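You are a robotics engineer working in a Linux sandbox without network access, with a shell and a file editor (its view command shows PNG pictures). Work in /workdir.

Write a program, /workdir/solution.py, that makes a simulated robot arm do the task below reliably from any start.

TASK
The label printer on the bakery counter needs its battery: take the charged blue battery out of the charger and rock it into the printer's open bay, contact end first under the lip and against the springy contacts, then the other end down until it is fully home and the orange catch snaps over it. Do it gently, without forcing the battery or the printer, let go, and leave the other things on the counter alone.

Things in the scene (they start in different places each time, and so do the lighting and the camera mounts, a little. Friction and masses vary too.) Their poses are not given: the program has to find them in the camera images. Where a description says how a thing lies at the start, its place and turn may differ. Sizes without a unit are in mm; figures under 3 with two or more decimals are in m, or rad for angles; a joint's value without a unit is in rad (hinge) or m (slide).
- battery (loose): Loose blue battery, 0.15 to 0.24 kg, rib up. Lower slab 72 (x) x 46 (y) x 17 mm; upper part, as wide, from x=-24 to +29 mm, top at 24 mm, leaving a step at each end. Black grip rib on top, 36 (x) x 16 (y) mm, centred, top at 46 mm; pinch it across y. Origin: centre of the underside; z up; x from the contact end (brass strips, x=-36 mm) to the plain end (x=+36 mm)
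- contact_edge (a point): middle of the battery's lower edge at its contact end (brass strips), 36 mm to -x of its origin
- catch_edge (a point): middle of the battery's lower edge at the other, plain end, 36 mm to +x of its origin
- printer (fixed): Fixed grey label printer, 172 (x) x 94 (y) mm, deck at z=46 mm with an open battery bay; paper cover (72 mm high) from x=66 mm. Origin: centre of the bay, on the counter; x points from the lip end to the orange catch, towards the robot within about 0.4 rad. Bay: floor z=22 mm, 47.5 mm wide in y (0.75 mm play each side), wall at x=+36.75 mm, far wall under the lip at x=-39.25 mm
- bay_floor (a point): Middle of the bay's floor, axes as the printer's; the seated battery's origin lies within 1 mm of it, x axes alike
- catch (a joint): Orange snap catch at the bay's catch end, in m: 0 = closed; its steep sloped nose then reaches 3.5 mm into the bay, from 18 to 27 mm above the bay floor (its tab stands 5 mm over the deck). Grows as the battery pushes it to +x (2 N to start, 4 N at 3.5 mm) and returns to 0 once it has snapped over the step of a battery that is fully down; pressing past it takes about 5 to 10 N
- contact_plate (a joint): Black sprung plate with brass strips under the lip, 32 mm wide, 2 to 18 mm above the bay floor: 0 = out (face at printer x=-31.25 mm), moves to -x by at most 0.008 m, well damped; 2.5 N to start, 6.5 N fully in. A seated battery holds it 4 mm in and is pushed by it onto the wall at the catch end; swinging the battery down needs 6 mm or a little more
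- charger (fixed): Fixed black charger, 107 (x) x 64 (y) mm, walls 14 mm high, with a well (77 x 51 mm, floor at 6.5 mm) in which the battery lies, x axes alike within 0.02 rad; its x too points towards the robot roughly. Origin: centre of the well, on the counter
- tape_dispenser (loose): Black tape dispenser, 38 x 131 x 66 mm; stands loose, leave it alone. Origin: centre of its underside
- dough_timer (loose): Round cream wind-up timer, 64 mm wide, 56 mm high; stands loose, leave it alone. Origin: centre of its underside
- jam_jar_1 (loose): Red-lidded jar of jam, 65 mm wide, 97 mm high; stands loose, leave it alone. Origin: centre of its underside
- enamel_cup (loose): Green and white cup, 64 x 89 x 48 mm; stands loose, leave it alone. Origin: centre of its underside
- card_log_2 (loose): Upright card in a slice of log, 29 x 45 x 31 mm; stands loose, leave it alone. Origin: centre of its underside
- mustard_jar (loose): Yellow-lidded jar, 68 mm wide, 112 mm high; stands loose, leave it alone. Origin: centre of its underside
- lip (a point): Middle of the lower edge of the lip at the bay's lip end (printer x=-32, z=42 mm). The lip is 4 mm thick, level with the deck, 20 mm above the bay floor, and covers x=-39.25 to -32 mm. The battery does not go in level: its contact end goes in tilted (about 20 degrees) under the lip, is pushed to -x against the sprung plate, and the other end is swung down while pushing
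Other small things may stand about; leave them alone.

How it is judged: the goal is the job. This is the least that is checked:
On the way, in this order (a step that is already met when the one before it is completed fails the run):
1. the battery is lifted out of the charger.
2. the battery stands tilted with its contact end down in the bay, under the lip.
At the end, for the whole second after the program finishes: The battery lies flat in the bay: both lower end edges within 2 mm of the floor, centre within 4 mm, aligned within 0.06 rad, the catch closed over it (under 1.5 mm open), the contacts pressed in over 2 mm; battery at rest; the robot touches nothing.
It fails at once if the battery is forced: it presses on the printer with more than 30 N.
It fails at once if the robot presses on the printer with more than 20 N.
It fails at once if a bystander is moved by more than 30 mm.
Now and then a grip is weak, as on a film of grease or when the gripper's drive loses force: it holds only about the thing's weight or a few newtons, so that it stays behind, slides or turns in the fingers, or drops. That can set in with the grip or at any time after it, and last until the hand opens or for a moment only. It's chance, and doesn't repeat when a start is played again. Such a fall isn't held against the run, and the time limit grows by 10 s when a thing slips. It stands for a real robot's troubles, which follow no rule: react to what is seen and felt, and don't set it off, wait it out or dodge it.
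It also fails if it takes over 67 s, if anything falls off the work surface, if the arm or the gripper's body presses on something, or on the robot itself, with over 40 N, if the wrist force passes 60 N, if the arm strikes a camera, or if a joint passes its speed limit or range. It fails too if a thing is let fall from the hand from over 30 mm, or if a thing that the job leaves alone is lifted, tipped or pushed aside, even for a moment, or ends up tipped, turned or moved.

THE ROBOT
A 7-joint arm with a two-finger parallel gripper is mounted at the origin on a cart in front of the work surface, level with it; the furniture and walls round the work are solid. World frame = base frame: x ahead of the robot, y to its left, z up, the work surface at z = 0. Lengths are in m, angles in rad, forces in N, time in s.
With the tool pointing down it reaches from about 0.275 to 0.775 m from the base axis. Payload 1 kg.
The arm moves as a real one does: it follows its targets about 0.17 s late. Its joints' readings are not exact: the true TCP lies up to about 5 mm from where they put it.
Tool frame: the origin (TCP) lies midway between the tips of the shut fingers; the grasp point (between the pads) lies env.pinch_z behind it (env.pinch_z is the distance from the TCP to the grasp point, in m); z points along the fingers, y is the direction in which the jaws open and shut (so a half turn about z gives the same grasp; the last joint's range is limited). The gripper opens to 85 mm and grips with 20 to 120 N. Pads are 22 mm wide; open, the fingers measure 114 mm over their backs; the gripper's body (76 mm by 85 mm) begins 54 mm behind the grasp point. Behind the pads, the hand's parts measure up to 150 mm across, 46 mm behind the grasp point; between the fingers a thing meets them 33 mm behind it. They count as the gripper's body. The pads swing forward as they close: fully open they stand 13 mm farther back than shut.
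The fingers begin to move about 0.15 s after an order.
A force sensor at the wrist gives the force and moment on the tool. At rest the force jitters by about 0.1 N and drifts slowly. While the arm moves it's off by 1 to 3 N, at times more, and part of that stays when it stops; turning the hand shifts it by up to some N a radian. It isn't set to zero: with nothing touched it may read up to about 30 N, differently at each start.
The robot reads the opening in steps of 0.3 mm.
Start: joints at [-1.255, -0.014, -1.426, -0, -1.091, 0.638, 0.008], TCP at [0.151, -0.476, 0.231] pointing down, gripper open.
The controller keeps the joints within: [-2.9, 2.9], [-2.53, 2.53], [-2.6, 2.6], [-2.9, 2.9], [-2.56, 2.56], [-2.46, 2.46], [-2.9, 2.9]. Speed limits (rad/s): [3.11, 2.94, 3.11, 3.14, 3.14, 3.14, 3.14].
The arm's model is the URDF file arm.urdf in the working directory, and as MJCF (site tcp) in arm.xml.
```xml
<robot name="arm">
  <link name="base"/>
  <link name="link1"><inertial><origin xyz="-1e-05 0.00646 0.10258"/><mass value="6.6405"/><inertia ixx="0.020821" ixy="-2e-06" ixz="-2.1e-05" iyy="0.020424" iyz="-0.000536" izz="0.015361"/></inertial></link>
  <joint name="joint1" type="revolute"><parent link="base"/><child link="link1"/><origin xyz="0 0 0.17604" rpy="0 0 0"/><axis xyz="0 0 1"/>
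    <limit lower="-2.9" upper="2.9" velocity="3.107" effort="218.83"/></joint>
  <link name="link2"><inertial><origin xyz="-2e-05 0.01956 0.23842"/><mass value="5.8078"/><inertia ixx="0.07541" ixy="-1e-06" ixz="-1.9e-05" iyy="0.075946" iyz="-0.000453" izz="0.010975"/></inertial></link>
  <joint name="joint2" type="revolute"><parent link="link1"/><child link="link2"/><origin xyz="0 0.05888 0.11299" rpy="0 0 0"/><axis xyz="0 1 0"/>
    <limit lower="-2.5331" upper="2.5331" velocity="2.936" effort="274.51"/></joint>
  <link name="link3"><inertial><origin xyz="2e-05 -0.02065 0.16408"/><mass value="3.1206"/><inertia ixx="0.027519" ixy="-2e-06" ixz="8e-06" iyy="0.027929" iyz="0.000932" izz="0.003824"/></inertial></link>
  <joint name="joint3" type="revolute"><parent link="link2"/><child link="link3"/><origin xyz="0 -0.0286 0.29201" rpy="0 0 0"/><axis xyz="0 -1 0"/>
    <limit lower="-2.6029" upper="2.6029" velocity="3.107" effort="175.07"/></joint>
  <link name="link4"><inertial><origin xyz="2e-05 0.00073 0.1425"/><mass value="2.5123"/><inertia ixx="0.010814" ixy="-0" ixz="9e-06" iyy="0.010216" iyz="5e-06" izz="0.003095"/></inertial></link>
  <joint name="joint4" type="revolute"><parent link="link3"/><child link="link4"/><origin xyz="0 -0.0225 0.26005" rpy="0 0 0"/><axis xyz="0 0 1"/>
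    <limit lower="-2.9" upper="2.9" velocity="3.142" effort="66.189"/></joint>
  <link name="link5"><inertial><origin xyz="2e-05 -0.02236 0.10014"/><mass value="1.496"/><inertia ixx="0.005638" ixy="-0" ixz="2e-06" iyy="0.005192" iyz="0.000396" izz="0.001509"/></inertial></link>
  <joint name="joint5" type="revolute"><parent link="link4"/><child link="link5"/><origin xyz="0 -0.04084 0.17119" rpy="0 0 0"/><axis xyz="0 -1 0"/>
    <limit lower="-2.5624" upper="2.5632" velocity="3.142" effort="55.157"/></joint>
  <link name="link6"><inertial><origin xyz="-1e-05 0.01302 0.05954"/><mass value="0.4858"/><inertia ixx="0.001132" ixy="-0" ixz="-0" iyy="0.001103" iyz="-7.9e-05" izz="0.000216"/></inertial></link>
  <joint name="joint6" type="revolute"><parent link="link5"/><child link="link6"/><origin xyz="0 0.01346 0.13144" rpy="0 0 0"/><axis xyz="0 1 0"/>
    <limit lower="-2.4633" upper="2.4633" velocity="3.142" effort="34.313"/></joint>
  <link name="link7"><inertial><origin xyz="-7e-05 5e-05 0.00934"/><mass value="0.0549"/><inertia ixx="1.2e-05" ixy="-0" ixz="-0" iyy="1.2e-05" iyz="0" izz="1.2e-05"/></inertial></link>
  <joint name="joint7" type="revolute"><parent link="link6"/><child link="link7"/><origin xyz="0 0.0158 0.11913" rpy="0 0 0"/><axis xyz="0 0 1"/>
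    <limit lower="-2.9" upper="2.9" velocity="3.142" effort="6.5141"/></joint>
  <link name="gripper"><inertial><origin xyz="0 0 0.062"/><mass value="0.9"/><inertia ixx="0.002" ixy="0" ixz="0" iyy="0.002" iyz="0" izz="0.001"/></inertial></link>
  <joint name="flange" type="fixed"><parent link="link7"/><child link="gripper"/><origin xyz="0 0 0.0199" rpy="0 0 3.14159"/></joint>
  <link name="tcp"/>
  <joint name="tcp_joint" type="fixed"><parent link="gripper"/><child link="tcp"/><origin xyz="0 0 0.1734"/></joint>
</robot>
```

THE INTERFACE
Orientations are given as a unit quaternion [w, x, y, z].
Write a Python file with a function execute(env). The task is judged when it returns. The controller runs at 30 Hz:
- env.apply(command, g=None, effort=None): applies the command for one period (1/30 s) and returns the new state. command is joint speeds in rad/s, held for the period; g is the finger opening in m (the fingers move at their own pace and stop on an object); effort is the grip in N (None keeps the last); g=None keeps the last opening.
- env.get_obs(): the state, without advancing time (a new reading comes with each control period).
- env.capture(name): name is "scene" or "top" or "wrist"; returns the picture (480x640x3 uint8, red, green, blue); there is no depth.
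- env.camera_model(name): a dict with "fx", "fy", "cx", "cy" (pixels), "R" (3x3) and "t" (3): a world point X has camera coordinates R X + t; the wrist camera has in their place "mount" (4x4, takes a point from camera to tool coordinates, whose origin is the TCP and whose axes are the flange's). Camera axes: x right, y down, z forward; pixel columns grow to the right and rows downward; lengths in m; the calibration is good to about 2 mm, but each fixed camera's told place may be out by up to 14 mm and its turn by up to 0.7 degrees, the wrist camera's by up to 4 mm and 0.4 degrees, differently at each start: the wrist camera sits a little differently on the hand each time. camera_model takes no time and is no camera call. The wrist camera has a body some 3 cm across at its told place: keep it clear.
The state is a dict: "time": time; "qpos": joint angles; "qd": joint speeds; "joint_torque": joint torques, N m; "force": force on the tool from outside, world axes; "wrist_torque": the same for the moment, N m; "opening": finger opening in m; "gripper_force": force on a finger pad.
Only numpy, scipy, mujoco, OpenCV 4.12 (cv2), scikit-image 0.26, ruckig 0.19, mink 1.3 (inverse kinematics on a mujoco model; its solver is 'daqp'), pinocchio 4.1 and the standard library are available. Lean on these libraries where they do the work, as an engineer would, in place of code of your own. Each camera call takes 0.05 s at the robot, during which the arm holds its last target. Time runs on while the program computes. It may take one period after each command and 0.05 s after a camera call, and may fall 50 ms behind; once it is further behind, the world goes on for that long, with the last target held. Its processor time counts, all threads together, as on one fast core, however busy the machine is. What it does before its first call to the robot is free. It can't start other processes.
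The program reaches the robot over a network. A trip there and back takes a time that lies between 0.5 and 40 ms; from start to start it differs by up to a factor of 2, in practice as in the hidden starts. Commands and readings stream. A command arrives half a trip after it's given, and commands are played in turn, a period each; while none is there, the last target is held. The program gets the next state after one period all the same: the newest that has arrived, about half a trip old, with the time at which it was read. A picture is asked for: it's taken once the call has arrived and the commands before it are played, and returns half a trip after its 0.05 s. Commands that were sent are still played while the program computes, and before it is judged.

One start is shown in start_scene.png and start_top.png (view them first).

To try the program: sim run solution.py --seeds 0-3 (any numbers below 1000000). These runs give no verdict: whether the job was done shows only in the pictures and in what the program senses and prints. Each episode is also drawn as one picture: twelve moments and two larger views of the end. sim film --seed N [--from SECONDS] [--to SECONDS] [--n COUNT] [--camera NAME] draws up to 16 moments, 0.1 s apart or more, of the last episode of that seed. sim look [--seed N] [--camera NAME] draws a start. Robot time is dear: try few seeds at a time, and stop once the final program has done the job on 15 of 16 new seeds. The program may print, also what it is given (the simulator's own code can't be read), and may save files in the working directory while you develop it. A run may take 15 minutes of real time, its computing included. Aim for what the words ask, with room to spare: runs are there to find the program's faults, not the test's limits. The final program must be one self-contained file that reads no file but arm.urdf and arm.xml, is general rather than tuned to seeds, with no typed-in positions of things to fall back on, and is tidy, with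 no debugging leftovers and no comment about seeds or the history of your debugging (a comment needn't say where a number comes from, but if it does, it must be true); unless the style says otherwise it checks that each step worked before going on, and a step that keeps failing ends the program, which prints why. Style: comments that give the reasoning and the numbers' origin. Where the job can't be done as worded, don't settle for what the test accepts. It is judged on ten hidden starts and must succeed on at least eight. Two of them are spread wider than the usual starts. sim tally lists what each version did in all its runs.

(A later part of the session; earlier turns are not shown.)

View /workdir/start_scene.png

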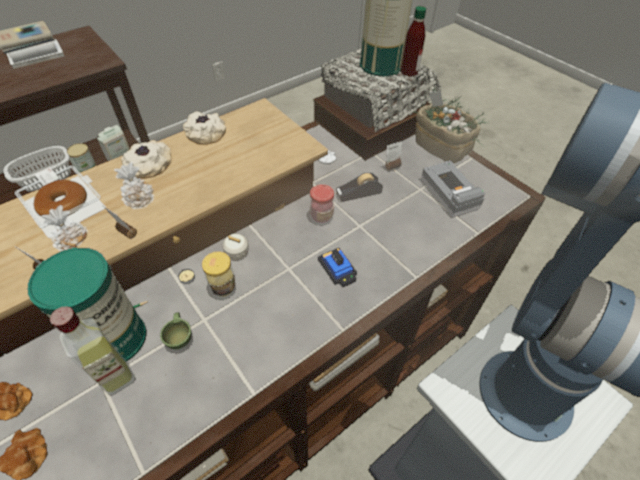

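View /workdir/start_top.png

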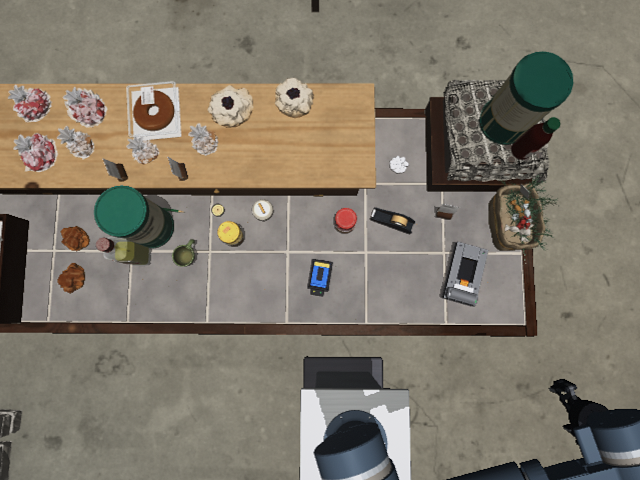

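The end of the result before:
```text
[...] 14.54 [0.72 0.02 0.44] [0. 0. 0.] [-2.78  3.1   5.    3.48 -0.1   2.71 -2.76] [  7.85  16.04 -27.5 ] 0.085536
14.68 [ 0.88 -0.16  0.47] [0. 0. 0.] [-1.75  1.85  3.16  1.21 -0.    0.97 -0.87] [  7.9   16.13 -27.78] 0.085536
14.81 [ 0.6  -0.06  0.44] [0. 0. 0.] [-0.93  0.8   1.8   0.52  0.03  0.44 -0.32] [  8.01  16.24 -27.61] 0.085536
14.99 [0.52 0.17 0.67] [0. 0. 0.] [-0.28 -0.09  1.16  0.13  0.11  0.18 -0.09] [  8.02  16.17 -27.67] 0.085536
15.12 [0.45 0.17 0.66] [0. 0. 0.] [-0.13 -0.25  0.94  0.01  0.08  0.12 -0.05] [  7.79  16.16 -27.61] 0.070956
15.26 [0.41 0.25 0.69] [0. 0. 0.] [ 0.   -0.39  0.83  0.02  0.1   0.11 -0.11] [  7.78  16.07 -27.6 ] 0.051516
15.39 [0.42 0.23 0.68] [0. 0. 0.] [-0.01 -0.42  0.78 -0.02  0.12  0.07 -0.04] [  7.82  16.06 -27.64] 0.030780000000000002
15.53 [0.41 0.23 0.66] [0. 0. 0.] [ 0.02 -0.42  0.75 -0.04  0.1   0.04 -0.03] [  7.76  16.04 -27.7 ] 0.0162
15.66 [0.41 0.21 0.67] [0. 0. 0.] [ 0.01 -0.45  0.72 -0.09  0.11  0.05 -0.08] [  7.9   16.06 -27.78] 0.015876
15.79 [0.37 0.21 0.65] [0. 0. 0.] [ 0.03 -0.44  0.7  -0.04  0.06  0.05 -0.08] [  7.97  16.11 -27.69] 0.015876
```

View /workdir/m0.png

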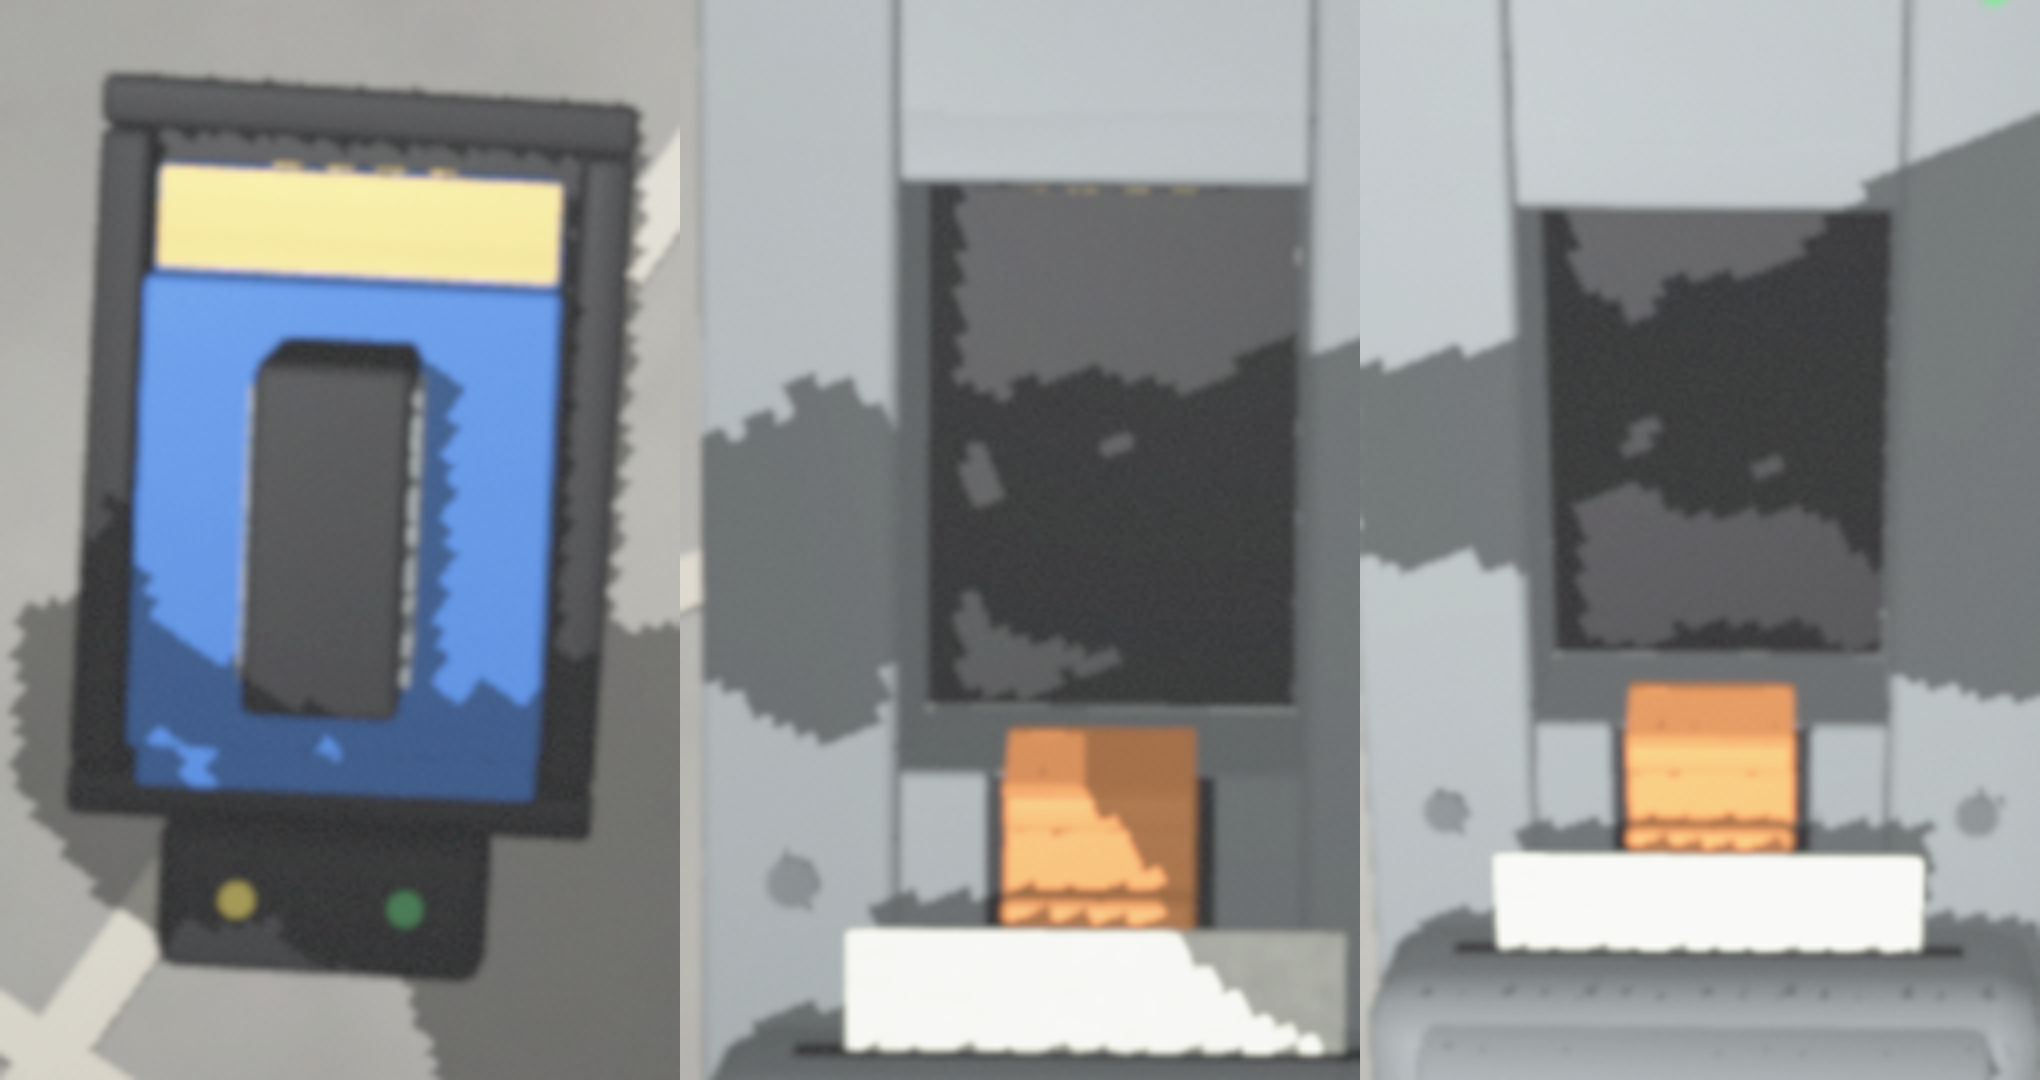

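```bash
cd /workdir; cat > vis.py <<'E'
import numpy as np, cv2, itertools
from scipy.spatial.transform import Rotation
MM=1e-3
def pose(x=0.0, y=0.0, z=0.0, roll=0.0, pitch=0.0, yaw=0.0):
    T = np.eye(4)
    T[:3, :3] = Rotation.from_euler("xyz", [roll, pitch, yaw]).as_matrix()
    T[:3, 3] = x, y, z
    return T
inv=np.linalg.inv
def carry(T,p): return p@T[:3,:3].T+T[:3,3]
def nudge(d):
    T=np.eye(4);T[:3,:3]=cv2.Rodrigues(d[3:])[0];T[:3,3]=d[:3];return T
def gap(A,B):
    D=inv(A)@B;return np.r_[D[:3,3],cv2.Rodrigues(D[:3,:3])[0].ravel()]
class View:
    def __init__(s,img,m,T):
        s.T=T;s.f=np.array([m['fx'],m['fy']]);s.c=np.array([m['cx'],m['cy']]);s.img=img
        r,g,b=cv2.split(cv2.GaussianBlur(img.astype(np.float32),(0,0),0.6))
        s.ch=[(r+g+b)/3,b-(r+g)/2]
    def px(s,T,P):
        X=carry(inv(s.T)@T,P);return X[...,:2]/X[...,2:]*s.f+s.c
E
cat > t2.py <<'E'
from vis import *
import pickle
from scipy.optimize import least_squares
np.set_printoptions(precision=2,suppress=True,linewidth=160)
shots,cm,log=pickle.load(open('d/p1.pkl','rb'))
V=[View(s[0],cm,s[1]@cm['mount']) for s in shots]
# hand-picked corners, images 7 and 5
c7=lambda u,v:((u-680+.5)/4-.5+190,(v+.5)/4-.5+200); c5=lambda u,v:((u-1360+.5)/4-.5+210,(v+.5)/4-.5+130)
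P=np.array([[-32,-23.75,46],[-32,23.75,46],[36.75,-23.75,22],[36.75,23.75,22],[36.75,-23.75,46]])*MM
o7=np.array([c7(899,180),c7(1310,185),c7(925,706),c7(1295,710),c7(897,771)])
o5=np.array([c5(1516,206),c5(1895,211),c5(1553,653),c5(1882,654),c5(1533,722)])
Ts=[]
for v,o in((V[6],o7),(V[4],o5)):
    r=least_squares(lambda p:(v.px(pose(p[0],p[1],p[2],yaw=p[3]),P)-o).ravel(),[.55,.2,0,2.7]);print(r.x*1e3,r.fun);Ts.append(pose(*r.x[:3],yaw=r.x[3]))
def rect(v,T,z,x0,x1,y0,y1,s):
    x,y=np.meshgrid(np.arange(x0,x1,1/s),np.arange(y0,y1,1/s),indexing='ij');uv=v.px(T,np.dstack([x,y,x*0+z])*MM).astype(np.float32)
    im=cv2.remap(v.img,uv,None,cv2.INTER_CUBIC)[...,::-1].copy()
    for a in range(x0,x1,10):
        for b in range(y0,y1,10): cv2.circle(im,((b-y0)*s,(a-x0)*s),1 if a and b else 3,(0,0,255),-1)
    return im
cv2.imwrite('m0.png',np.hstack([rect(V[i],Ts[j],46,-80,110,-50,50,6) for i,j in((6,0),(4,1),(5,0))]))
cv2.imwrite('m1.png',cv2.resize(np.hstack([shots[4][0][330:,0:200],shots[4][0][330:,380:580]])[...,::-1],None,fx=5,fy=5,interpolation=cv2.INTER_CUBIC))
for sg in(-1,1):
    print(View(shots[0][0],cm,cm['mount']).px(np.eye(4),np.array([[11,sg*42.75,-13],[-11,sg*42.75,-13],[-11,sg*42.75,-50],[11,sg*42.75,-50]])*MM))
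E
python t2.py
```

View /workdir/m0.png

View /workdir/m1.png

```text
[ 549.95  210.21   -0.99 2748.11] [-0.53  0.25  0.59  0.11  0.4  -0.22 -0.2  -0.24 -0.24  0.05]
[ 549.84  211.26   -0.66 2752.01] [-1.15  0.62  1.15  0.14  0.54 -0.52 -0.37 -0.17 -0.16 -0.2 ]
[[137.51 332.37]
 [145.92 393.36]
 [ 93.14 482.46]
 [ 78.7  407.41]]
[[414.31 331.81]
 [410.19 392.82]
 [437.45 481.73]
 [444.62 406.66]]
```

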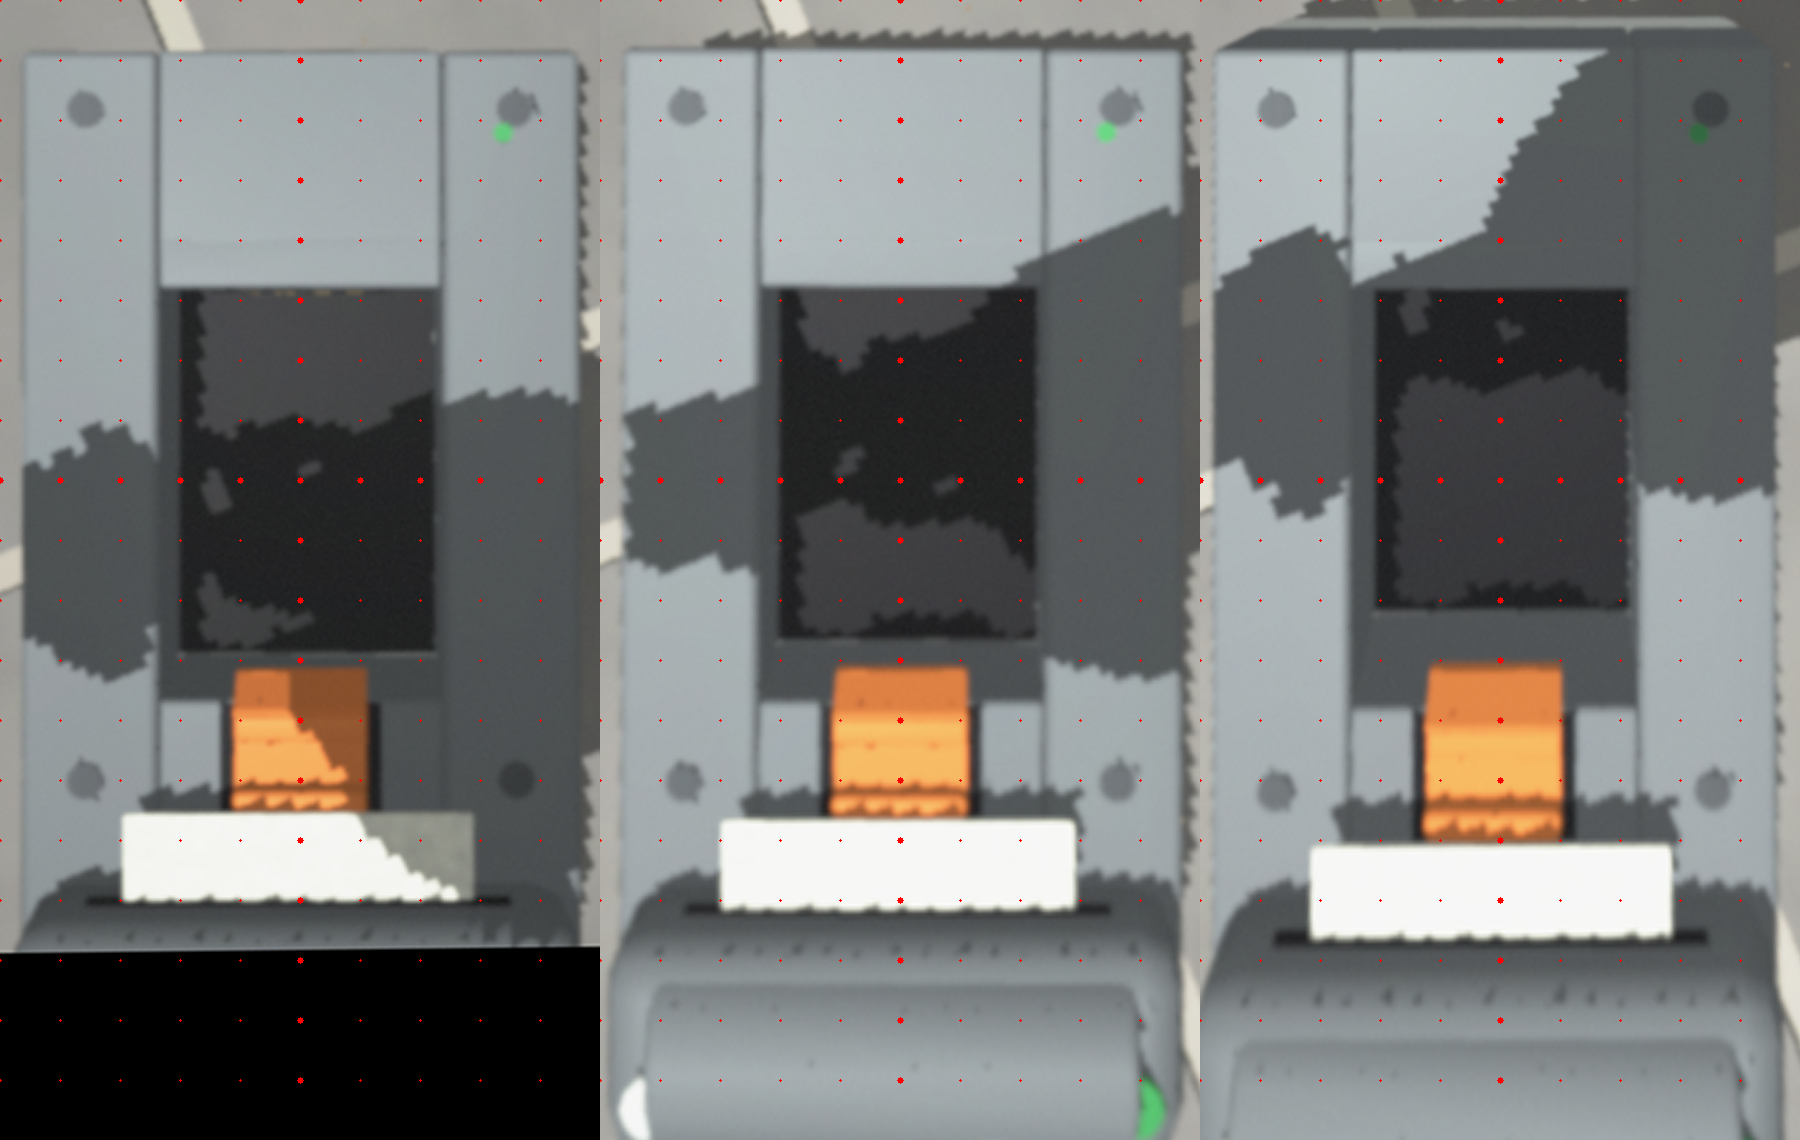

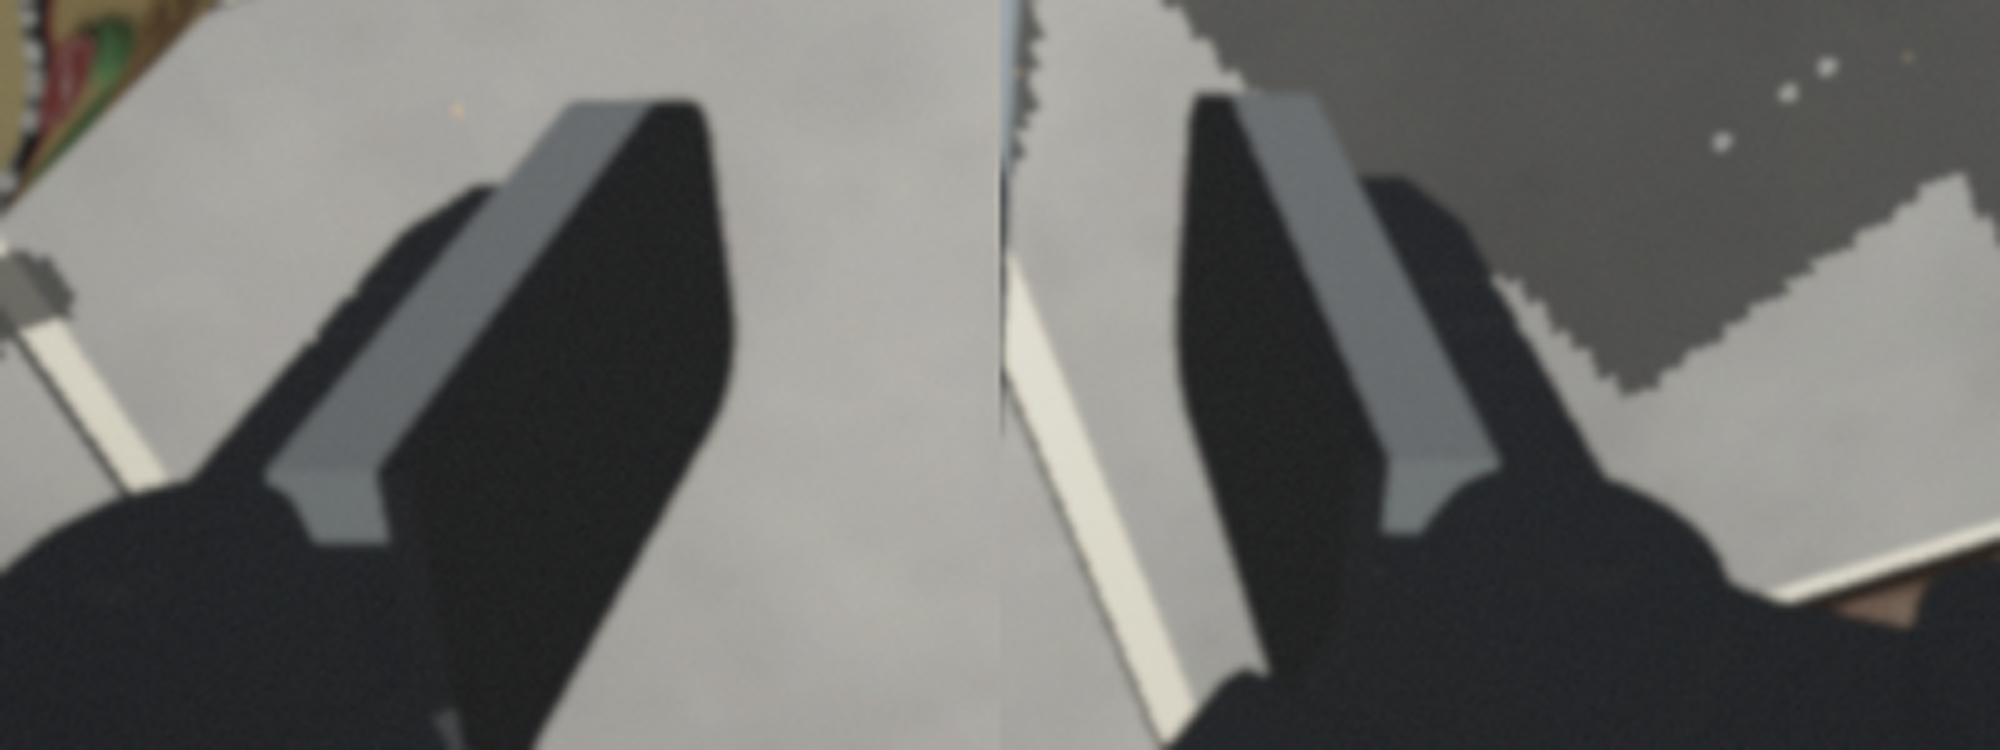

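```bash
cd /workdir; cat > vis.py <<'E'
import itertools
from collections import namedtuple

import cv2
import numpy as np
from numpy.linalg import inv, norm
from scipy.ndimage import correlate1d
from scipy.spatial.transform import Rotation

MM = 1e-3
DEG = np.pi / 180


def pose(x=0.0, y=0.0, z=0.0, roll=0.0, pitch=0.0, yaw=0.0):
    T = np.eye(4)
    T[:3, :3] = Rotation.from_euler("xyz", [roll, pitch, yaw]).as_matrix()
    T[:3, 3] = x, y, z
    return T


def apply(T, points):
    return points @ T[:3, :3].T + T[:3, 3]


def nudge(d):
    """The pose with shift d[:3] and rotation vector d[3:]."""
    T = np.eye(4)
    T[:3, :3] = cv2.Rodrigues(np.asarray(d[3:], float))[0]
    T[:3, 3] = d[:3]
    return T


def gap(A, B):
    """Shift and rotation vector from A to B, in A's axes: B = A @ nudge(gap(A, B))."""
    D = inv(A) @ B
    return np.r_[D[:3, 3], cv2.Rodrigues(D[:3, :3])[0].ravel()]


def boxes(*rows):
    """Rows of (x0, x1, y0, y1, z0, z1) in mm -> array [box, axis, low/high] in m."""
    return np.array(rows, float).reshape(-1, 3, 2) * MM


def ray_hits(eye, points, solids):
    """Where the rays eye -> points enter each box (1 = at the point, inf = a miss)."""
    d = points - eye
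    t = (solids - eye[:, None])[None] / np.where(d == 0, 1e-12, d)[:, None, :, None]
    near, far = np.minimum(t[..., 0], t[..., 1]).max(2), np.maximum(t[..., 0], t[..., 1]).min(2)
    return np.where((near <= far) & (far > 0), near, np.inf)


BATTERY_BOXES = boxes((-36, 36, -23, 23, 0, 17), (-24, 29, -23, 23, 17, 24),
                      (-18, 18, -8, 8, 24, 46), (-35.5, -24, -22.3, 22.3, 17, 17.2))
BATTERY_HUES = np.array([1, 1, 0, -1])
PRINTER_BOXES = boxes((-72, -32, -47, 47, 42, 46), (-72, 100, 23.75, 47, 0, 46),
                      (-72, 100, -47, -23.75, 0, 46), (36.75, 100, -47, 47, 0, 46),
                      (35, 55, -11, 11, 40, 50), (66, 100, -47, 47, 46, 72))
GREY, HUE, SEAM = range(3)

Marks = namedtuple("Marks", "point along rise kind")


def line(a, b, rise, kind, step=2.0):
    a, b = np.array(a, float), np.array(b, float)
    n = max(2, round(norm(b - a) / step))
    points = a + np.outer((np.arange(n) + 0.5) / n, b - a)
    return Marks(points * MM, np.tile((b - a) / norm(b - a), (n, 1)), np.tile(rise, (n, 1)), np.full(n, kind))


def disc(centre, radius, n=16):
    a = np.arange(n) * 2 * np.pi / n
    out = np.c_[np.cos(a), np.sin(a), np.zeros(n)]
    return Marks((centre + radius * out) * MM, np.cross(out, [0, 0, 1]), out, np.full(n, GREY))


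def join(parts):
    return Marks(*map(np.concatenate, zip(*parts)))


def pick(marks, keep):
    return Marks(*(field[keep] for field in marks))


def printer_parts():
    parts = [line((-32, -19, 46), (-32, 19, 46), (-1, 0, 0), GREY, 1.5),
             line((36.5, -21, 22), (36.5, 21, 22), (1, 0, 0), GREY),
             line((33.25, -9, 40), (33.25, 9, 40), (-1, 0, 0), HUE)]
    for s in (-1, 1):
        parts += [line((-30, s * 23.5, 22), (34, s * 23.5, 22), (0, s, 0), GREY),
                  line((-30, s * 23.75, 46), (34, s * 23.75, 46), (0, s, 0), GREY),
                  line((-70, s * 23.75, 46), (-34, s * 23.75, 46), (0, s, 0), SEAM),
                  line((39, s * 11, 50.1), (49, s * 11, 50.1), (0, s, 0), HUE),
                  disc((-62, s * 36, 46.3), 3), disc((50, s * 36, 46.3), 3)]
    return parts


def pad_parts():
    parts = []
    for s in (-1, 1):
        y = s * 42.75
        parts += [line((8, y, -13), (-7, y, -13), (0, 0, 1), GREY, 1),
                  line((-11, y, -18), (-11, y, -38), (-1, 0, 0), GREY, 1),
                  line((11, y + s * 0.5, -13), (11, y + s * 2.5, -13), (1, 0, 0), GREY, 0.5)]
    return parts


def box_edges(solids):
    parts = []
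    for box in solids / MM:
        corners = list(itertools.product(*box))
        for a, b in itertools.combinations(corners, 2):
            if np.count_nonzero(np.subtract(a, b)) == 1 and norm(np.subtract(a, b)) > 1:
                parts.append(line(a, b, (0, 0, 0), HUE, 2.5))
    return join(parts)


PRINTER_MARKS, PAD_MARKS, BATTERY_EDGES = join(printer_parts()), join(pad_parts()), box_edges(BATTERY_BOXES)


def printer_marks(eye):
    return pick(PRINTER_MARKS, ray_hits(eye, PRINTER_MARKS.point, PRINTER_BOXES).min(1) > 0.997)


def battery_marks(eye):
    """The battery's edges that part two colours as seen from `eye`, found by casting rays."""
    edges = pick(BATTERY_EDGES, ray_hits(eye, BATTERY_EDGES.point, BATTERY_BOXES - [-1e-5, 1e-5]).min(1) > 0.9999)
    across = np.cross(edges.along, edges.point - eye)
    across /= norm(across, axis=1, keepdims=True)

    def hue(offset):
        t = ray_hits(eye, edges.point + across * offset * MM, BATTERY_BOXES)
        return np.where(np.isfinite(t.min(1)), BATTERY_HUES[t.argmin(1)], 0)

    step = np.sign(hue(0.05) - hue(-0.05))
    clean = (step != 0) & (step == np.sign(hue(1.2) - hue(-1.2)))
    return pick(edges._replace(rise=across * step[:, None]), clean)


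class View:
    """A picture, with the pose of the camera that took it."""

    def __init__(self, image, model, camera):
        self.image, self.camera = image, camera
        self.focal = np.array([model["fx"], model["fy"]])
        self.centre = np.array([model["cx"], model["cy"]])
        mix = np.array([[1 / 3, 1 / 3, 1 / 3], [-0.5, -0.5, 1]], np.float32)
        self.planes = cv2.transform(image.astype(np.float32), mix)

    def pixels(self, T, points):
        X = apply(inv(self.camera) @ T, points)
        return X[..., :2] / X[..., 2:] * self.focal + self.centre

    def sample(self, uv):
        return cv2.remap(self.planes, uv.astype(np.float32), None, cv2.INTER_LINEAR, borderMode=cv2.BORDER_REPLICATE)

    def find_edges(self, T, marks, reach):
        uv = self.pixels(T, marks.point)
        along = self.pixels(T, marks.point + marks.along * 1e-4) - uv
        along /= norm(along, axis=1, keepdims=True)
        normal = along[:, ::-1] * [1, -1]
        normal *= np.sign(np.sum((self.pixels(T, marks.point + marks.rise * 1e-4) - uv) * normal, 1))[:, None]
        s = np.arange(-reach - 3, reach + 3.1, 0.5)
        grid = uv[:, None] + normal[:, None] * s[:, None]
        strip = sum(self.sample(grid + along[:, None] * k) for k in (-1.5, -0.5, 0.5, 1.5)) / 4
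        grey, kind = strip[..., 0], marks.kind[:, None]
        u = np.arange(-5, 6) * 0.5
        bell = np.exp(-u ** 2 / 1.3)
        slope, dip = u * bell / np.sum(u ** 2 * bell), (u ** 2 - np.average(u ** 2, weights=bell)) * bell
        response = np.where(kind == SEAM, correlate1d(grey, dip), correlate1d(np.where(kind == HUE, strip[..., 1], grey), slope))
        contrast = response / (correlate1d(grey, bell / bell.sum()) + 15)
        response, contrast, s = response[:, 5:-5], contrast[:, 5:-5], s[5:-5]
        left, mid, right = response[:, :-2], response[:, 1:-1], response[:, 2:]
        peak = (mid > left) & (mid >= right) & (contrast[:, 1:-1] > np.where(kind == SEAM, 0.025, 0.04))
        score = np.where(peak, contrast[:, 1:-1] * np.exp(-(s[1:-1] / reach) ** 2), 0)
        rows, best = np.arange(len(uv)), score.argmax(1)
        found = score[rows, best] > 0
        left, mid, right = left[rows, best], mid[rows, best], right[rows, best]
        offset = s[1:-1][best] + 0.25 * (left - right) / np.where(found, left - 2 * mid + right, 1)
        return found, uv + normal * offset[:, None], normal

    def visible(self, T, model, blockers):
        marks = model((inv(T) @ self.camera)[:3, 3])
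        uv = self.pixels(T, marks.point)
        keep = np.all((uv > 4) & (uv < np.array(self.image.shape[1::-1]) - 5), 1)
        for frame, solids in blockers:
            to_frame = inv(frame)
            keep &= ray_hits(apply(to_frame, self.camera[:3, 3]), apply(to_frame @ T, marks.point), solids).min(1) > 1
        return pick(marks, keep)

    def fit(self, guess, model, spread, blockers=(), reaches=(10, 5, 2.5, 1.5)):
        T, stiffness, share = guess, np.diag(np.asarray(spread, float) ** -2.0), 0.0
        for reach in reaches:
            marks = self.visible(T, model, blockers)
            if len(marks.point) < 12:
                return guess, 0.0
            found, target, normal = self.find_edges(T, marks, reach)
            P, target, normal = marks.point[found], target[found], normal[found]
            for scale in reach * np.array([0.8, 0.5, 0.35, 0.25]):
                C = inv(self.camera) @ T
                X = apply(C, P)
                miss = np.sum((target - X[:, :2] / X[:, 2:] * self.focal - self.centre) * normal, 1)
                nf = normal * self.focal / X[:, 2:]
                J = np.c_[nf, -np.sum(nf * X[:, :2], 1) / X[:, 2]] @ C[:3, :3]
                J = np.c_[J, np.cross(P, J)]
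                JW = J.T / (1 + (miss / scale) ** 2) ** 2
                T = T @ nudge(np.linalg.solve(JW @ J + stiffness, JW @ miss - stiffness @ gap(guess, T)))
            share = np.sum(np.abs(miss) < 1) / len(found)
        return T, share
E
cat > dbg.py <<'E'
from vis import *
def overlay(v,T,model,blockers=(),f=4,size=None):
    m=v.visible(T,model,blockers);fo,t,n=v.find_edges(T,m,2);uv=v.pixels(T,m.point)
    lo=np.maximum(uv.min(0)-25,0).astype(int);hi=(uv.max(0)+25).astype(int)
    im=cv2.resize(np.ascontiguousarray(v.image[lo[1]:hi[1],lo[0]:hi[0],::-1]),None,fx=f,fy=f,interpolation=cv2.INTER_CUBIC)
    for p,q,k in zip(uv,t,fo):
        c=(0,0,255) if not k else (0,255,0) if norm(p-q)<.5 else (255,0,255)
        cv2.circle(im,tuple(np.round((p-lo+.5)*f-.5).astype(int)),2,c,-1)
    return im
def tile(ims,n,name,W=2000):
    h=max(i.shape[0] for i in ims);w=max(i.shape[1] for i in ims)
    ims=[np.pad(i,((0,h-i.shape[0]),(0,w-i.shape[1]),(0,0))) for i in ims]
    while len(ims)%n: ims.append(ims[0]*0)
    im=np.vstack([np.hstack(ims[i:i+n]) for i in range(0,len(ims),n)])
    s=min(1,W/max(im.shape[:2]));cv2.imwrite(name,cv2.resize(im,None,fx=s,fy=s,interpolation=cv2.INTER_AREA))
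def show(T): return np.r_[T[:3,3]*1e3,Rotation.from_matrix(T[:3,:3]).as_euler('xyz')/DEG]
def resid(v,T,parts):
    out=[]
    for m in parts:
        fo,t,n=v.find_edges(T,m,2.5);r=np.sum((t-v.pixels(T,m.point))*n,1)[fo]
        out.append(np.median(r) if len(r)>3 else np.nan)
    return np.array(out)
np.set_printoptions(precision=2,suppress=True,linewidth=200)
E
cat > t3.py <<'E'
from dbg import *
import pickle,time
shots,cm,log=pickle.load(open('d/p1.pkl','rb'))
ims=[]
for s in shots[:7]:
    v=View(s[0],cm,cm['mount']);T,sh=v.fit(np.eye(4),lambda e:PAD_MARKS,[.005]*3+[1e-4]*3,reaches=(22,10,4,2));print(show(T),sh,resid(v,T,pad_parts()))
ims.append(overlay(v,T,lambda e:PAD_MARKS,f=2))
for M in (cm['mount'],inv(T)@cm['mount']):
  V=[View(s[0],cm,s[1]@M) for s in shots]
  for v in V[3:7]:
    t=time.process_time();X,sh=v.fit(pose(.55,.211,0,yaw=2.75),printer_marks,[.01]*3+[.01,.01,.1],reaches=(14,10,5,2.5,1.5));print(show(X),sh,time.process_time()-t,resid(v,X,printer_parts()))
    if M is cm['mount']:ims.append(overlay(v,X,printer_marks,f=2))
  g=pose(.62,-.024,.0065,yaw=np.pi+.6)
  for v in V[:3]:
    t=time.process_time();g2,sh=v.fit(g,battery_marks,[.01]*3+[.01,.01,.1],reaches=(20,14,10,5,2.5,1.5));print(show(g2),sh,time.process_time()-t)
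    if M is cm['mount']:ims.append(overlay(v,g2,battery_marks))
tile(ims,4,'m0.png')
E
python t3.py
```

View /workdir/m0.png

```text
[-2.69  1.04 -1.9   0.    0.   -0.  ] 0.8974358974358975 [-0.11  0.09   nan  0.35 -0.22   nan]
[-2.69  1.04 -1.9   0.    0.   -0.  ] 0.8974358974358975 [-0.15  0.09   nan  0.36 -0.2    nan]
[-2.68  1.04 -1.92  0.    0.   -0.  ] 0.8974358974358975 [-0.11  0.11   nan  0.38 -0.2    nan]
[-2.64  1.07 -1.97  0.    0.   -0.  ] 0.8974358974358975 [-0.1   0.09   nan  0.31 -0.17   nan]
[-2.63  1.08 -1.99  0.    0.   -0.  ] 0.8974358974358975 [-0.11  0.09   nan  0.32 -0.16   nan]
[-2.63  1.08 -1.98  0.    0.   -0.  ] 0.8974358974358975 [-0.11  0.1    nan  0.32 -0.16   nan]
[-2.65  1.06 -1.97  0.    0.   -0.  ] 0.8974358974358975 [-0.11  0.09   nan  0.44 -0.26   nan]
[549.8  211.64   0.55  -0.04  -0.04 157.58] 0.852233676975945 0.015593003999999855 [ 0.05 -0.02 -0.55  0.02  0.32  0.01  0.09 -0.27  0.11  1.55 -0.01 -0.02  0.73 -0.38 -0.17]
[550.05 211.02   0.27  -0.02  -0.17 157.57] 0.8247422680412371 0.012973139000000078 [ 0.04 -0.03 -0.81  0.1   0.47 -0.08  0.1  -0.07  0.32  0.14 -2.56 -0.03  0.9  -0.01 -0.05]
[550.58 211.15   1.13  -0.22  -0.41 157.57] 0.8245614035087719 0.013287735000000023 [ 0.1   0.01 -0.92  0.08  0.47 -0.04  0.01  0.11  0.26  0.08  0.13 -0.02  0.59 -0.2   0.11]
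[550.13 210.24  -1.01  -0.1   -0.04 157.58] 0.825938566552901 0.016374979000000067 [ 0.18 -0.08 -0.52  0.11  0.35 -0.05 -0.   -0.33  0.47  0.17  0.31 -0.08  0.29  0.04 -0.04]
[ 626.4   -26.96    7.87    0.02   -0.05 -147.45] 0.3584070796460177 0.025653959000000004
[ 626.96  -27.66    6.35   -0.07   -0.06 -147.53] 0.3495575221238938 0.025109510000000057
[ 627.19  -28.14    5.59   -0.15   -0.04 -147.49] 0.3157894736842105 0.025631365999999822
[552.66 211.64  -1.4   -0.04  -0.04 157.58] 0.852233676975945 0.014080356999999877 [ 0.05 -0.03 -0.55  0.03  0.32  0.01  0.09 -0.27  0.12  1.55 -0.02 -0.02  0.73 -0.38 -0.17]
[552.91 211.02  -1.69  -0.02  -0.17 157.57] 0.8247422680412371 0.011836368999999847 [ 0.04 -0.03 -0.8   0.1   0.47 -0.08  0.1  -0.07  0.33  0.14 -2.56 -0.03  0.9  -0.01 -0.05]
[553.1  211.29  -1.25  -0.22  -0.41 157.57] 0.8210526315789474 0.012141184999999943 [ 0.1   0.01 -0.92  0.08  0.47 -0.04  0.01  0.1   0.26  0.08  0.13 -0.02  0.59 -0.19  0.11]
[553.37 210.08  -2.23  -0.1   -0.04 157.58] 0.825938566552901 0.012072496999999904 [ 0.18 -0.08 -0.52  0.11  0.35 -0.05 -0.   -0.33  0.47  0.17  0.3  -0.08  0.29  0.04 -0.04]
[ 628.29  -24.31    6.72    0.02   -0.05 -147.45] 0.3584070796460177 0.018826562999999963
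[ 628.85  -25.01    5.15   -0.07   -0.06 -147.53] 0.3495575221238938 0.01861169599999979
[ 629.07  -25.5     4.38   -0.15   -0.04 -147.49] 0.3157894736842105 0.018300769000000106
```

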